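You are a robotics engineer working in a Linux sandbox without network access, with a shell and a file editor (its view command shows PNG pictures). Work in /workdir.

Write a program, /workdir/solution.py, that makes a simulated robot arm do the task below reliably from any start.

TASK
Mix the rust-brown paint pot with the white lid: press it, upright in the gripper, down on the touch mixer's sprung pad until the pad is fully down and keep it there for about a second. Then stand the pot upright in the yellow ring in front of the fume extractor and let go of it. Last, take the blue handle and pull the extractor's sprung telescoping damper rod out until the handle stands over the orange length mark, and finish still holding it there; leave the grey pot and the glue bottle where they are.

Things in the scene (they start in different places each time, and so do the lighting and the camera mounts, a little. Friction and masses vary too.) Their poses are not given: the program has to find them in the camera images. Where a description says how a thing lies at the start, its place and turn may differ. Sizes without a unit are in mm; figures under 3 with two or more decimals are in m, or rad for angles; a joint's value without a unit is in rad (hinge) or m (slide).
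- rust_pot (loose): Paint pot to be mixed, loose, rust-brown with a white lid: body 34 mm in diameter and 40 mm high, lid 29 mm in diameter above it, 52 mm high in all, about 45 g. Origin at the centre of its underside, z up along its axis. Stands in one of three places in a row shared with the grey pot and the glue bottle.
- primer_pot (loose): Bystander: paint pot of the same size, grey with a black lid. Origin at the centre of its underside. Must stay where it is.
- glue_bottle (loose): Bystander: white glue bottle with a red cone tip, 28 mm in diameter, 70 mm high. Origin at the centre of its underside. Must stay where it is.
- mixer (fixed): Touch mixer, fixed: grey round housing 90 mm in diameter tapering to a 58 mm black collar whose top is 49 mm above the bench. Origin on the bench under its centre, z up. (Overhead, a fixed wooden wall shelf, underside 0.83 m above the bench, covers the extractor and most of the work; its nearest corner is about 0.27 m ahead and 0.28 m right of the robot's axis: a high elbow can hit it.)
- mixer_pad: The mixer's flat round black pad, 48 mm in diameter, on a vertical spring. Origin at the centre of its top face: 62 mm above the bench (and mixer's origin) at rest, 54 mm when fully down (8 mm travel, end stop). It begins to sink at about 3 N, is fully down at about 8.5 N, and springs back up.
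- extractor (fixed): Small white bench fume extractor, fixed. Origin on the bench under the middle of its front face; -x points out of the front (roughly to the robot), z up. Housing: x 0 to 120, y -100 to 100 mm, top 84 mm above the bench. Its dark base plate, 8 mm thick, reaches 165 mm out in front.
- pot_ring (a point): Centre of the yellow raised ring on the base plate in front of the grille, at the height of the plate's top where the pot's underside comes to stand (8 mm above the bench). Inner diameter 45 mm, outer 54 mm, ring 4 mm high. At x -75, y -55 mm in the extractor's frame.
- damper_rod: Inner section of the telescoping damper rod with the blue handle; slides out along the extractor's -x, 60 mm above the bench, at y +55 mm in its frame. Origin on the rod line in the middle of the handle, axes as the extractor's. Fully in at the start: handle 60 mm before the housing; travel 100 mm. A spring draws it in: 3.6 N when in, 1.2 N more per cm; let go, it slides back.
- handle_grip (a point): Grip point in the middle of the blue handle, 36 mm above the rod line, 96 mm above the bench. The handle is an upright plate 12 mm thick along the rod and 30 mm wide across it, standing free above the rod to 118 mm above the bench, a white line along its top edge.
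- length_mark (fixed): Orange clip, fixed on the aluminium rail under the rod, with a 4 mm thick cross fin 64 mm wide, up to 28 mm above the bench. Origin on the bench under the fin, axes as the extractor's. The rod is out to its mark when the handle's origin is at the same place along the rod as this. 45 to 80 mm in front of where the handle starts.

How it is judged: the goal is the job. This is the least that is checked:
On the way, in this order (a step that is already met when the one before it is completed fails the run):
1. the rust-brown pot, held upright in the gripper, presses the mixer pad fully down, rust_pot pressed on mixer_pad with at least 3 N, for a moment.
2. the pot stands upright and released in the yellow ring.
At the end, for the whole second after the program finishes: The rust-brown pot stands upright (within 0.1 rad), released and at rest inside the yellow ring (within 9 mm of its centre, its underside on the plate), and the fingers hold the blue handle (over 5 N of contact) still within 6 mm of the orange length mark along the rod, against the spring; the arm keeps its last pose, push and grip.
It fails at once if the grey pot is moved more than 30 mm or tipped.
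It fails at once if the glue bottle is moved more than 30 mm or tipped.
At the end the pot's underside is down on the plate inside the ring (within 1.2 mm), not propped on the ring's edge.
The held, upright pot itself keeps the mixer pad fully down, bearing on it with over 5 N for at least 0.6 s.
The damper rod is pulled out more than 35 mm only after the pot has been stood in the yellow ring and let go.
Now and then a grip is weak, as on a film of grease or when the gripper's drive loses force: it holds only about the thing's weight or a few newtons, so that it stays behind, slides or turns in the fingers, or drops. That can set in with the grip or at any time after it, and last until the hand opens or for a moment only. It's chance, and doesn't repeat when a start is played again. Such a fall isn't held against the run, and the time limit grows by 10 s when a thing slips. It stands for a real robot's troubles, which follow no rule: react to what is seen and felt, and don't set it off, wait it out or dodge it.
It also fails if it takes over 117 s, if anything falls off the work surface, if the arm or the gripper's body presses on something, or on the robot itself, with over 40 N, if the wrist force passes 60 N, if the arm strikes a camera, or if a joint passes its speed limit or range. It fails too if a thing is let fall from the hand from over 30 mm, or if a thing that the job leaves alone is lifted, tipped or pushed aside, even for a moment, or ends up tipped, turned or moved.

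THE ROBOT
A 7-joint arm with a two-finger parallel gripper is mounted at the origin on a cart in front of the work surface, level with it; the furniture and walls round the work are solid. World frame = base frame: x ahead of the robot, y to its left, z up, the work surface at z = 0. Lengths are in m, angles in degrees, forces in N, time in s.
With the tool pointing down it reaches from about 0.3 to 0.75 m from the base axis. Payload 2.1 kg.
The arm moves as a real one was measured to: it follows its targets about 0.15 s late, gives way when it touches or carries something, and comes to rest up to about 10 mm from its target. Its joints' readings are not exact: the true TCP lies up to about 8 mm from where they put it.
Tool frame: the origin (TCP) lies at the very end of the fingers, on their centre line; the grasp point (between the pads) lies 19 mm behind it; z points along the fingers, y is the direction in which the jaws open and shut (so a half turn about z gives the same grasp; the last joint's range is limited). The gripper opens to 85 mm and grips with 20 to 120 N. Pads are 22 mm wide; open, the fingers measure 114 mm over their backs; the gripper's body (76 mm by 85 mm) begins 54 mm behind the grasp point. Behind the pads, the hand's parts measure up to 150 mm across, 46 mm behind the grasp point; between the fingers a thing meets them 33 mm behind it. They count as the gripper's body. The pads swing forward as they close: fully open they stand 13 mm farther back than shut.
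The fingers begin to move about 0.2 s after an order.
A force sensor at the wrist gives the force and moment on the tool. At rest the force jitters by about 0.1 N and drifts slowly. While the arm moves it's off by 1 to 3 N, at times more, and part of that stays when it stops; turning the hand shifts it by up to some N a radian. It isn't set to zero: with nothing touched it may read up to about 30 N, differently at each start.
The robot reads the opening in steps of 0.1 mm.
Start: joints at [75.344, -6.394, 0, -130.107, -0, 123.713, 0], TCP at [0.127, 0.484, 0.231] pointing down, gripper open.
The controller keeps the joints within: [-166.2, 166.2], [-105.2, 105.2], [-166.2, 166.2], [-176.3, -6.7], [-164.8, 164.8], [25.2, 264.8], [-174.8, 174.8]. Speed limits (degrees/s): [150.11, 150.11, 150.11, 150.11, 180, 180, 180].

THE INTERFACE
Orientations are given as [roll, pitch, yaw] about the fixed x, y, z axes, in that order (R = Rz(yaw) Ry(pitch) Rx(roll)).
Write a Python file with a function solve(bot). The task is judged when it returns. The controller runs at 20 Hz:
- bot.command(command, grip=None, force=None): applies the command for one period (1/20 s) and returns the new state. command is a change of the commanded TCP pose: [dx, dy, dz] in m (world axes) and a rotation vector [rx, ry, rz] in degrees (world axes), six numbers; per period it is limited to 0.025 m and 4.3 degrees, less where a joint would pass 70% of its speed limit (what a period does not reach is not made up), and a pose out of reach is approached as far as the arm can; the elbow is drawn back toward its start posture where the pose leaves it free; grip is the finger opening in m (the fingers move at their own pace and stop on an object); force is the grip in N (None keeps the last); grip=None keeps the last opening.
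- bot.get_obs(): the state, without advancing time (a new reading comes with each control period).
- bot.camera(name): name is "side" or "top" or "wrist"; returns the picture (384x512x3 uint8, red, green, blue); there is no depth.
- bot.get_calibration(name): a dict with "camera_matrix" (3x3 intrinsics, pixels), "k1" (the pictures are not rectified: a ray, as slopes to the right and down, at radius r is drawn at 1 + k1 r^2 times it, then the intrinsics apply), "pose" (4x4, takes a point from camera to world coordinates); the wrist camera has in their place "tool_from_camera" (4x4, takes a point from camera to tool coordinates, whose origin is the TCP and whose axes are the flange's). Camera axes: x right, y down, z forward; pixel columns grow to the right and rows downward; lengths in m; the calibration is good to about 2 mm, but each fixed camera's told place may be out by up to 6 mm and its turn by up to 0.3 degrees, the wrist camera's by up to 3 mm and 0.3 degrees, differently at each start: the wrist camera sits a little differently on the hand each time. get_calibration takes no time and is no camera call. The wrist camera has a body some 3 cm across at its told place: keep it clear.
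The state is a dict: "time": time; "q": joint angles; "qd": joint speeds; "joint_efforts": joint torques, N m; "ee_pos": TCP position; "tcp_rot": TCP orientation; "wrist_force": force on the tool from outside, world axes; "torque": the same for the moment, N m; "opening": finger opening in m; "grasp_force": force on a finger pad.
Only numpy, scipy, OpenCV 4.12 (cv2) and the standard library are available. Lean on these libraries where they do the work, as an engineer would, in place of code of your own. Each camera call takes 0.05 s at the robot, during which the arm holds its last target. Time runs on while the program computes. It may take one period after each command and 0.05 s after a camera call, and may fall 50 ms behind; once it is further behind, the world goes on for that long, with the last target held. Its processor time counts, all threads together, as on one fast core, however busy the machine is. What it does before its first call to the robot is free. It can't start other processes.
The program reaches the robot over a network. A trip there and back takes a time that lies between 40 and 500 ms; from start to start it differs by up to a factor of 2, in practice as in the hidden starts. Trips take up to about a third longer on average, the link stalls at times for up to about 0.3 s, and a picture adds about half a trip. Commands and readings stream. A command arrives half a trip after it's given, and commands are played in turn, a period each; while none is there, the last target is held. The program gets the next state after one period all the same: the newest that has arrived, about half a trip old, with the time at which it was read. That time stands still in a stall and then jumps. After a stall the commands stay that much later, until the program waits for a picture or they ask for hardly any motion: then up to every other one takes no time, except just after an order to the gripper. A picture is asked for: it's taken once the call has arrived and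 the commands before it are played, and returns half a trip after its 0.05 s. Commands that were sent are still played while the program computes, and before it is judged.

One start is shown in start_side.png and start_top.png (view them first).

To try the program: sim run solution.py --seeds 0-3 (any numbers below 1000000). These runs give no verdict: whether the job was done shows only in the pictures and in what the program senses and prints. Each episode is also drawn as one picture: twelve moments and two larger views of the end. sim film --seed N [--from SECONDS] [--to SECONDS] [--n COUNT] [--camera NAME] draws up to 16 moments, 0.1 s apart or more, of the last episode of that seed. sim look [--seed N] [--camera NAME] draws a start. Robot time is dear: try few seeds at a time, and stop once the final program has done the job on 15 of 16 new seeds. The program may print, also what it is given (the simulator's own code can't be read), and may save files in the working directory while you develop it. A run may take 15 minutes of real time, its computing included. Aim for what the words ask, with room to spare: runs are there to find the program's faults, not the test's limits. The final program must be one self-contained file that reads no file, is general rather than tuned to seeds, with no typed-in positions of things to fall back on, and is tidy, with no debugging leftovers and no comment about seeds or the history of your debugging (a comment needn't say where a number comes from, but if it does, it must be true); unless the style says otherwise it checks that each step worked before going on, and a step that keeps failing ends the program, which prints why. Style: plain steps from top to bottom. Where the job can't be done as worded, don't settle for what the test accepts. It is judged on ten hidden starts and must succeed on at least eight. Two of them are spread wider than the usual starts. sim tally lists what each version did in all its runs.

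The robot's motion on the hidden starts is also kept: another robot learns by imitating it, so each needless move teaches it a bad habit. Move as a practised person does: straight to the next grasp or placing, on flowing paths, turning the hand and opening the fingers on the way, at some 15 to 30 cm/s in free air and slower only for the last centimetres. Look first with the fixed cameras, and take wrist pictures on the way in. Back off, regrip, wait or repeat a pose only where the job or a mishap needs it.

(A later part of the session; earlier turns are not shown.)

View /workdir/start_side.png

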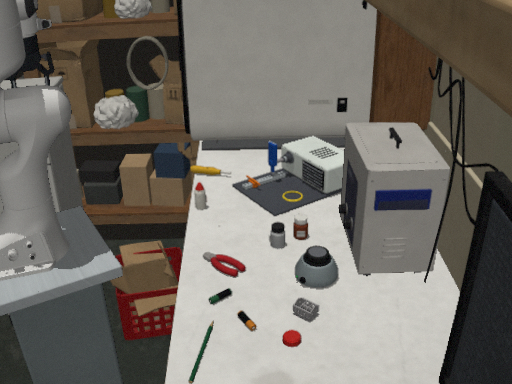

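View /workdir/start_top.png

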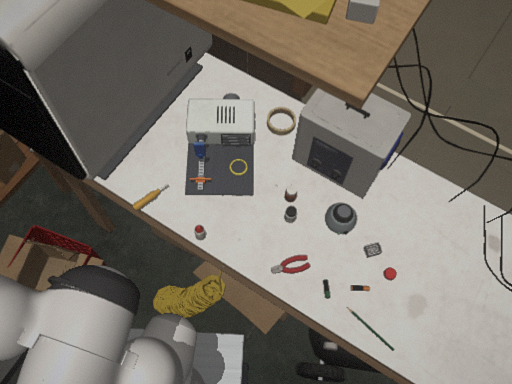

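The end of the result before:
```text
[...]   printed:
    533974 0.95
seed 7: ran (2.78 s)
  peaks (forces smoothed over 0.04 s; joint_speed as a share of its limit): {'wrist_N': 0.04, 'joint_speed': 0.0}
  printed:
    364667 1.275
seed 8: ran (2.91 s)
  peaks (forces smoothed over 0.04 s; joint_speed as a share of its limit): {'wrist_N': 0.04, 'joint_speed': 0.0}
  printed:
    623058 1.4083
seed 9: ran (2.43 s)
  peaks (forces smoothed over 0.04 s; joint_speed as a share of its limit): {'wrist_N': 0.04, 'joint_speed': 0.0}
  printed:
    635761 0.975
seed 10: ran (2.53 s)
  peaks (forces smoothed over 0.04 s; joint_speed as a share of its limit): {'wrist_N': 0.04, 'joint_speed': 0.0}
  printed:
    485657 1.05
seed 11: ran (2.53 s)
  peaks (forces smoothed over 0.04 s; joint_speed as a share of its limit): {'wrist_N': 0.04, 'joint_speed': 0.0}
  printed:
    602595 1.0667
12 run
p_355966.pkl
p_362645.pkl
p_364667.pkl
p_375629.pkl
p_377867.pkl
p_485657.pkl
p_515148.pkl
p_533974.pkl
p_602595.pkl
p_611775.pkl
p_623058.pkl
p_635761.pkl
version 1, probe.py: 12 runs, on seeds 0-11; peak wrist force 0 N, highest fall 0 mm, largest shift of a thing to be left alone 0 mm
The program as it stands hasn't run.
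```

```bash
cd /workdir; i=0; for k in 375629 377867 515148 362645 355966 611775 533974 364667 623058 635761 485657 602595; do mv data/p_$k.pkl data/s$i.pkl; i=$((i+1)); done
cat > dev.py <<'E'
import numpy as np, cv2, pickle
def load(i): return pickle.load(open(f'data/s{i}.pkl','rb'))
def proj(cal,P,pose=None):
    T=np.array(cal['pose']) if pose is None else pose
    p=(np.asarray(P)-T[:3,3])@T[:3,:3]
    s=p[...,:2]/p[...,2:]
    s=s*(1+cal['k1']*(s**2).sum(-1,keepdims=True))
    K=np.array(cal['camera_matrix'])
    return s*[K[0,0],K[1,1]]+K[:2,2]
def ortho(img,cal,z,x=(0.1,0.8),y=(-0.65,0.25),res=0.001,pose=None):
    X,Y=np.meshgrid(np.arange(x[1],x[0],-res),np.arange(y[1],y[0],-res),indexing='ij')
    uv=proj(cal,np.stack([X,Y,X*0+z],-1),pose).astype(np.float32)
    return cv2.remap(img,uv[...,0],uv[...,1],cv2.INTER_CUBIC)
def sheet(ims,n,f):
    while len(ims)%n: ims.append(ims[0]*0)
    cv2.imwrite(f,np.vstack([np.hstack(ims[i:i+n]) for i in range(0,len(ims),n)])[...,::-1])
E
python3 -c "
from dev import *
ims=[]
for i in range(12):
    d=load(i); o=ortho(d['top'],d['top_cal'],0,res=0.0015)
    for x in np.arange(.2,.8,.1):
        for y in np.arange(-.6,.25,.1): cv2.circle(o,(int((.25-y)/.0015),int((.8-x)/.0015)),1,(255,0,255),-1)
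    ims.append(o)
sheet(ims,3,'a.png')
sheet([cv2.resize(load(i)['top'][70:270,150:400],None,fx=3,fy=3,interpolation=cv2.INTER_CUBIC) for i in range(4)],2,'b.png')
sheet([cv2.resize(load(i)['side'][120:320,160:410],None,fx=3,fy=3,interpolation=cv2.INTER_CUBIC) for i in range(4)],2,'c.png')
"
```

View /workdir/a.png

View /workdir/b.png

View /workdir/c.png

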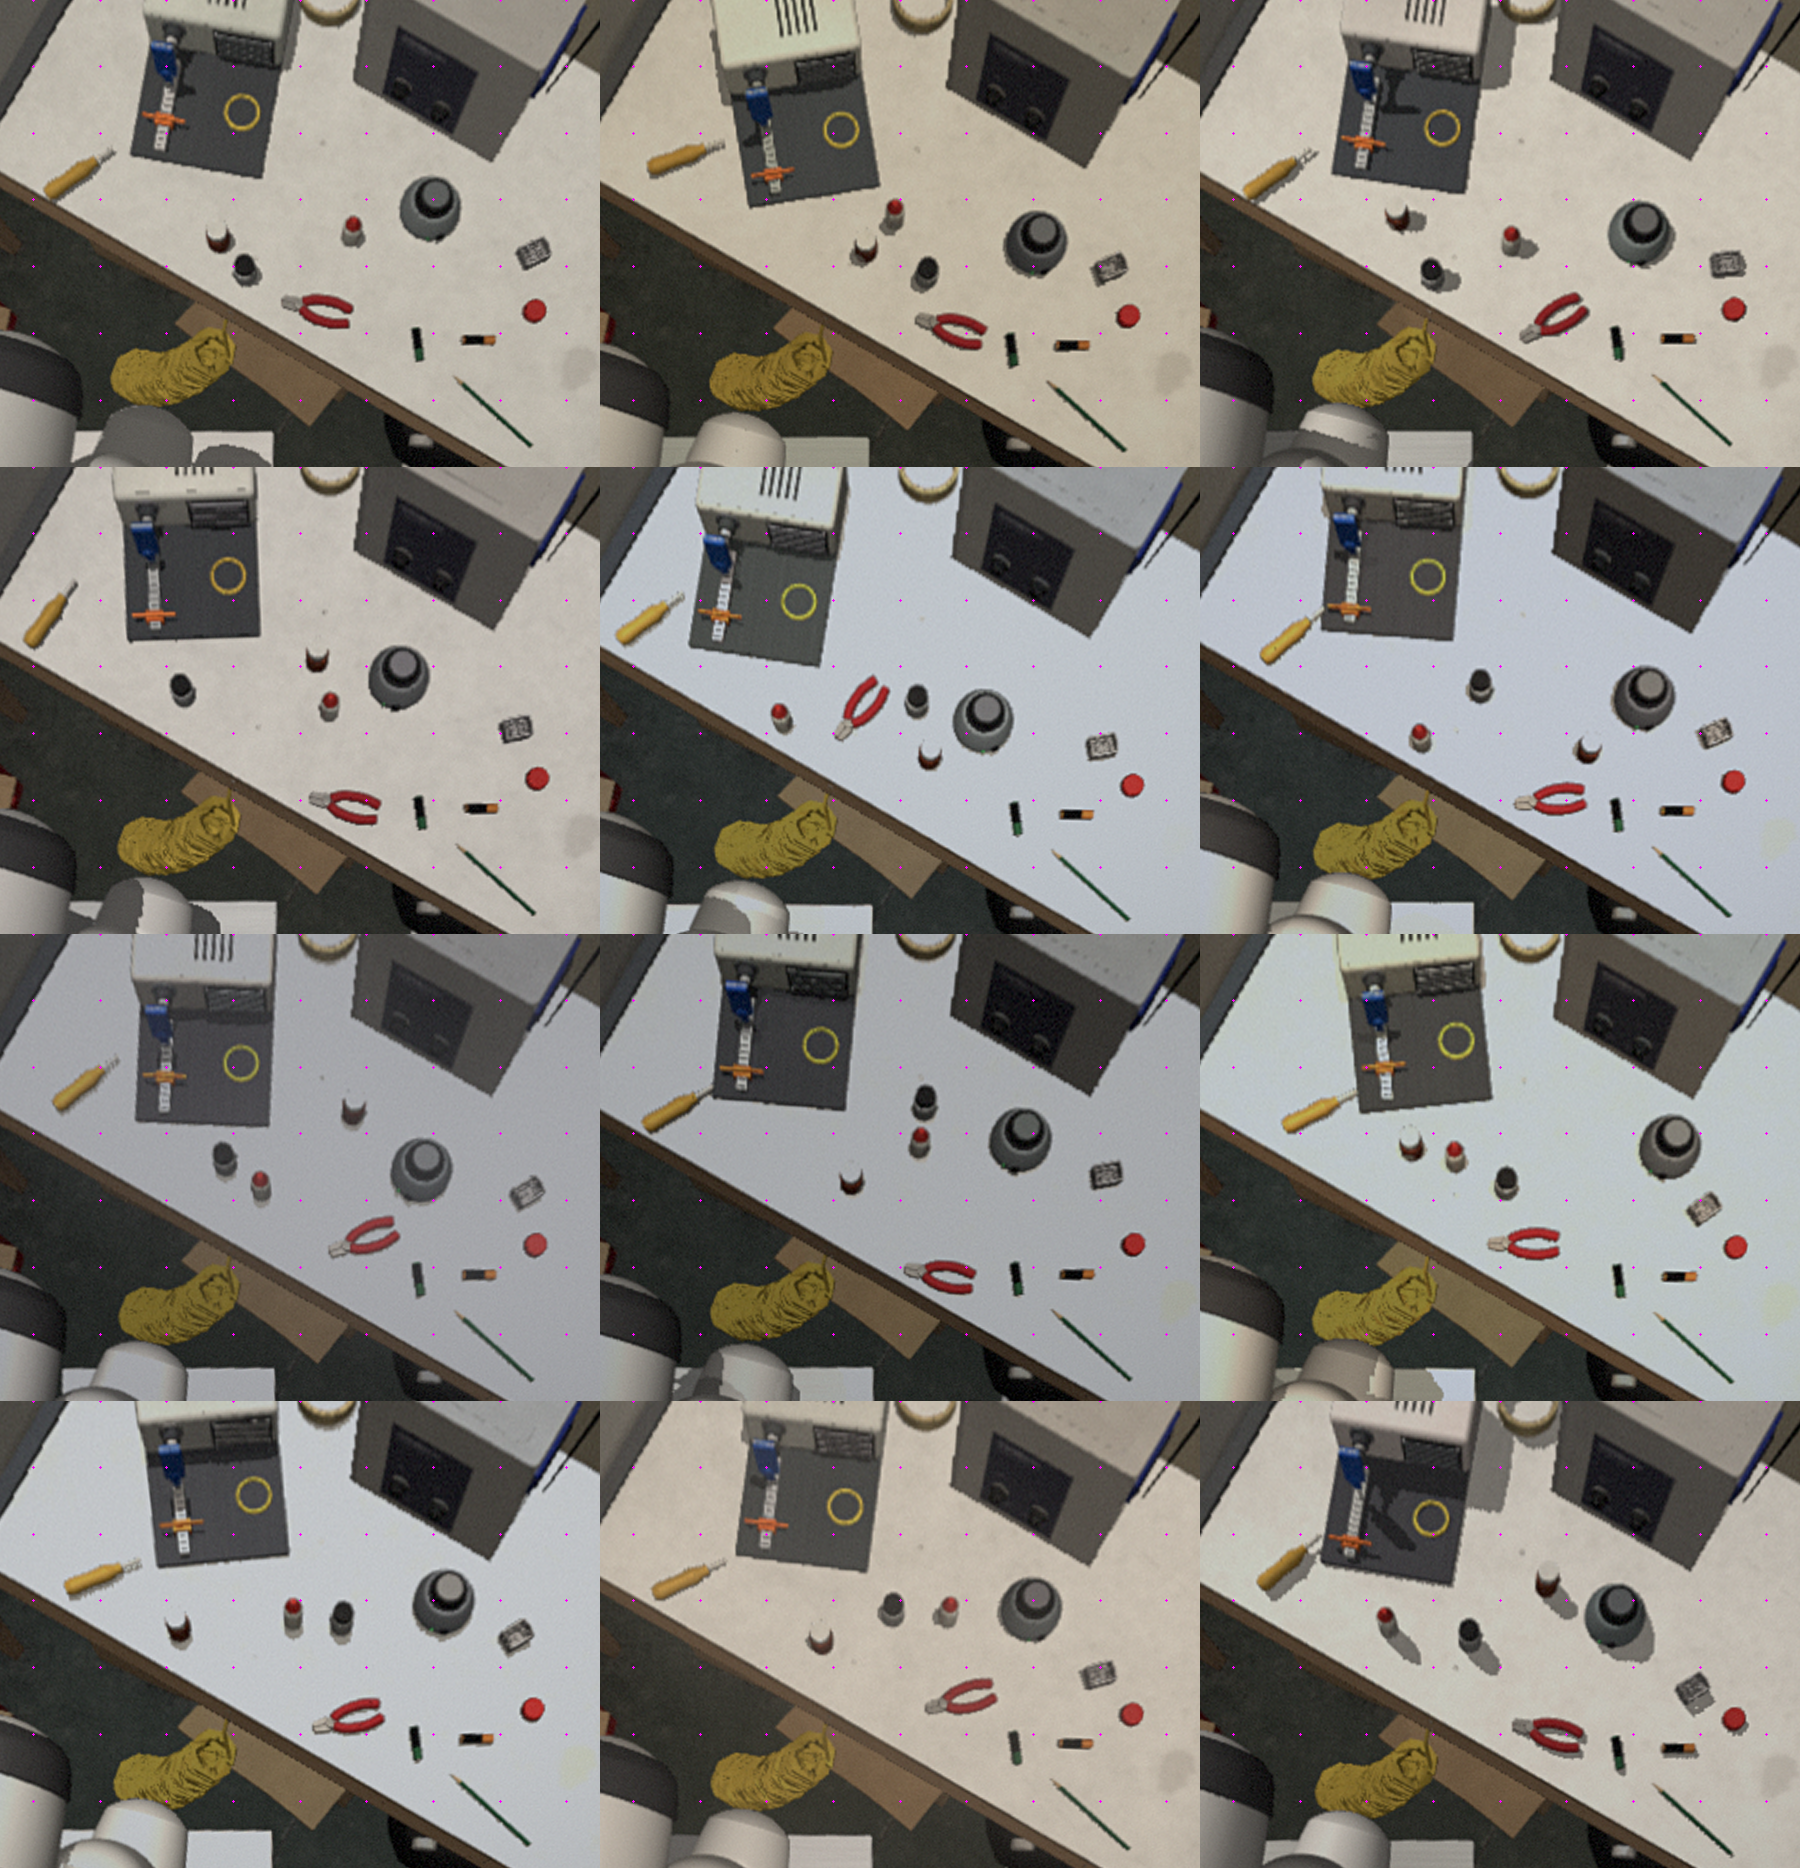

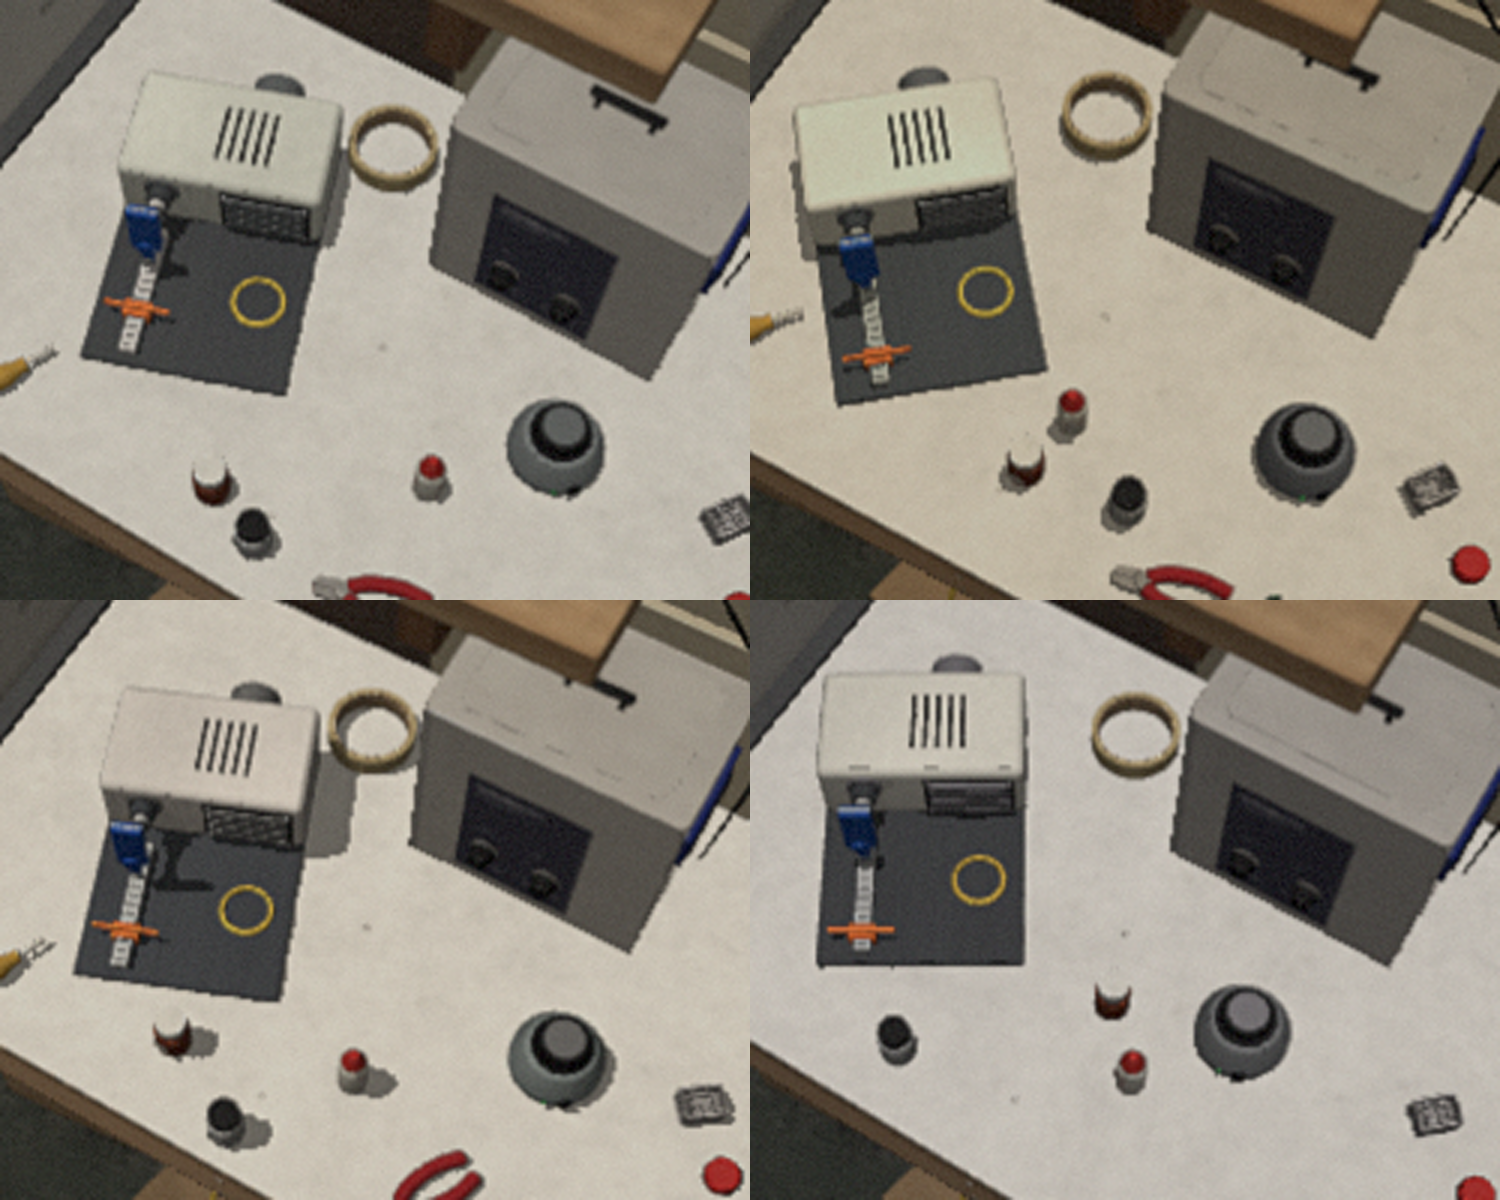

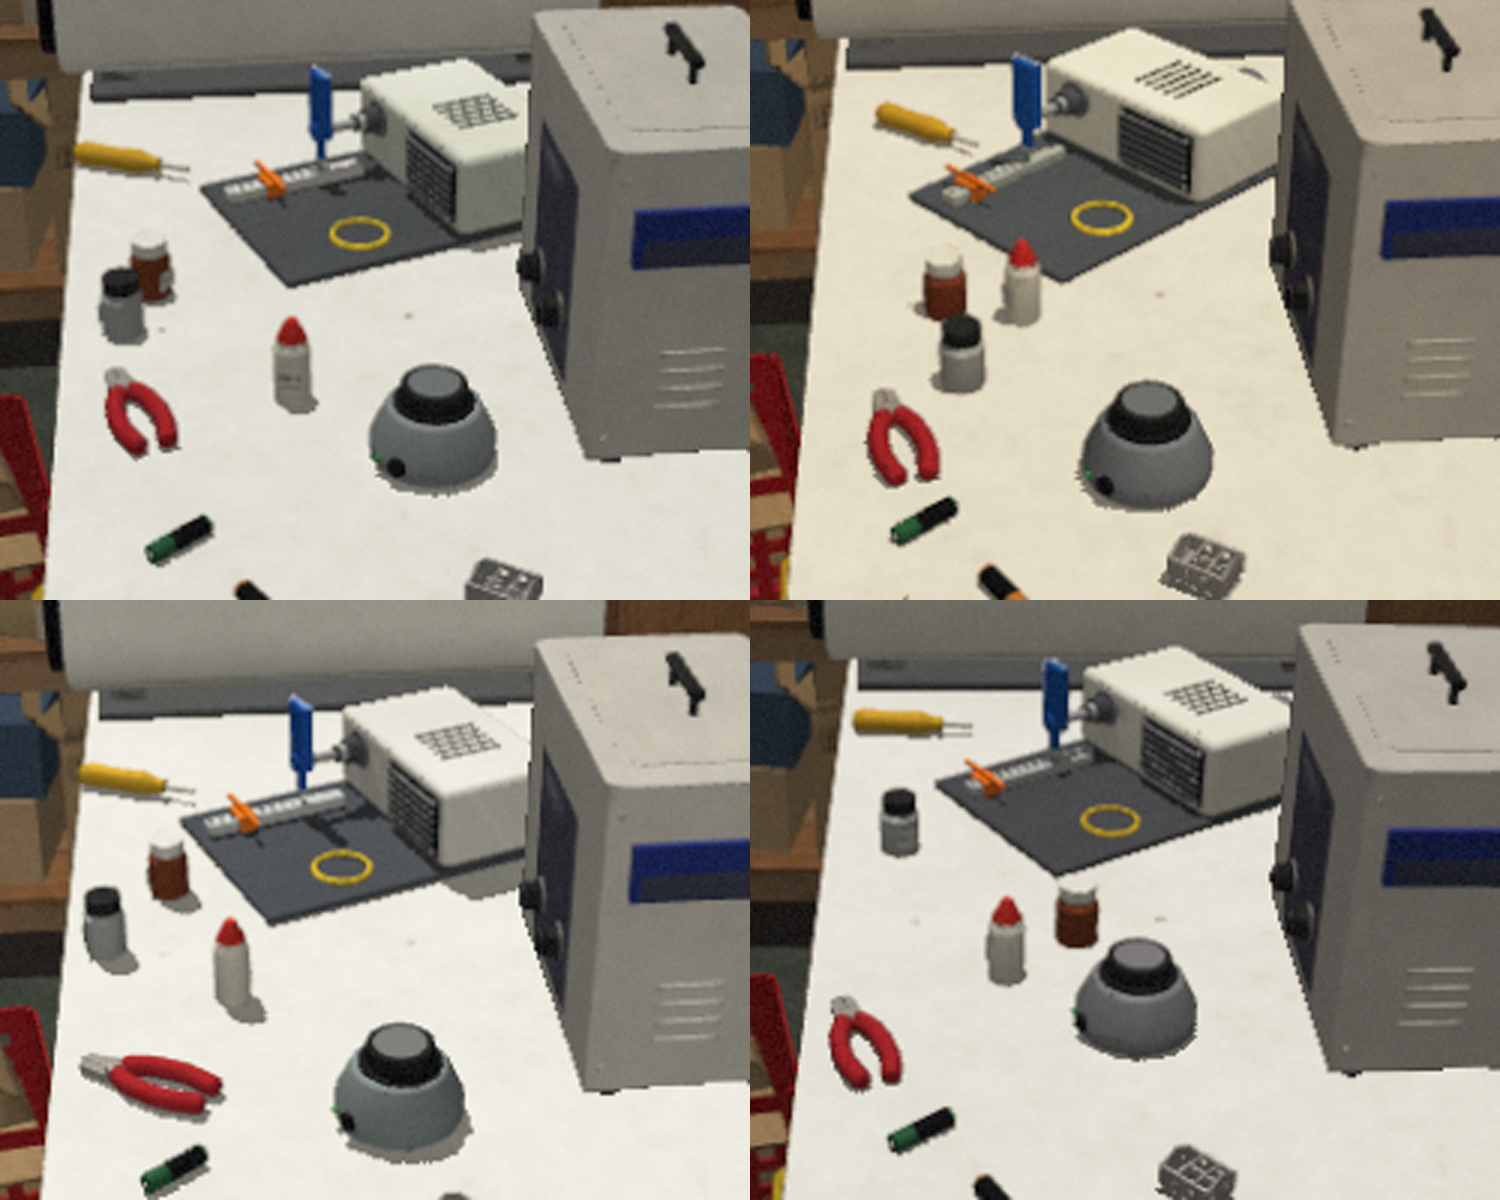

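```bash
cd /workdir; cat > t1.py <<'E'
from dev import *
def bal(img):
    px=img[::3,::3].reshape(-1,3).astype(np.float32)
    v=px.mean(1); w=np.median(px[(v>np.percentile(v,85))&(v<np.percentile(v,95))],0)
    return img/w,w
for c,sl in (('top',np.s_[110:270,170:390]),('side',np.s_[135:295,170:390])):
  ims=[]
  for i in range(12):
    d=load(i); b,w=bal(d[c]); print(c,i,w)
    ims.append(cv2.resize(np.clip(b[sl]*230,0,255).astype(np.uint8),None,fx=2.7,fy=2.7,interpolation=cv2.INTER_NEAREST))
  sheet(ims,3,c+'.png')
E
python3 t1.py
```

View /workdir/top.png

View /workdir/side.png

```text
top 0 [193. 188. 176.]
top 1 [192. 182. 163.]
top 2 [202. 194. 180.]
top 3 [194. 188. 180.]
top 4 [189. 195. 201.]
top 5 [189. 194. 203.]
top 6 [164. 166. 170.]
top 7 [166. 169. 172.]
top 8 [189. 197. 198.]
top 9 [193. 196. 199.]
top 10 [197. 187. 173.]
top 11 [195. 189. 179.]
side 0 [225. 222. 212.]
side 1 [227. 219. 196.]
side 2 [238. 235. 226.]
side 3 [227. 224. 213.]
side 4 [203. 211. 214.]
side 5 [230. 235. 236.]
side 6 [211. 216. 221.]
side 7 [233. 238. 237.]
side 8 [223. 231. 218.]
side 9 [234. 238. 234.]
side 10 [217. 208. 185.]
side 11 [216. 211. 198.]
```

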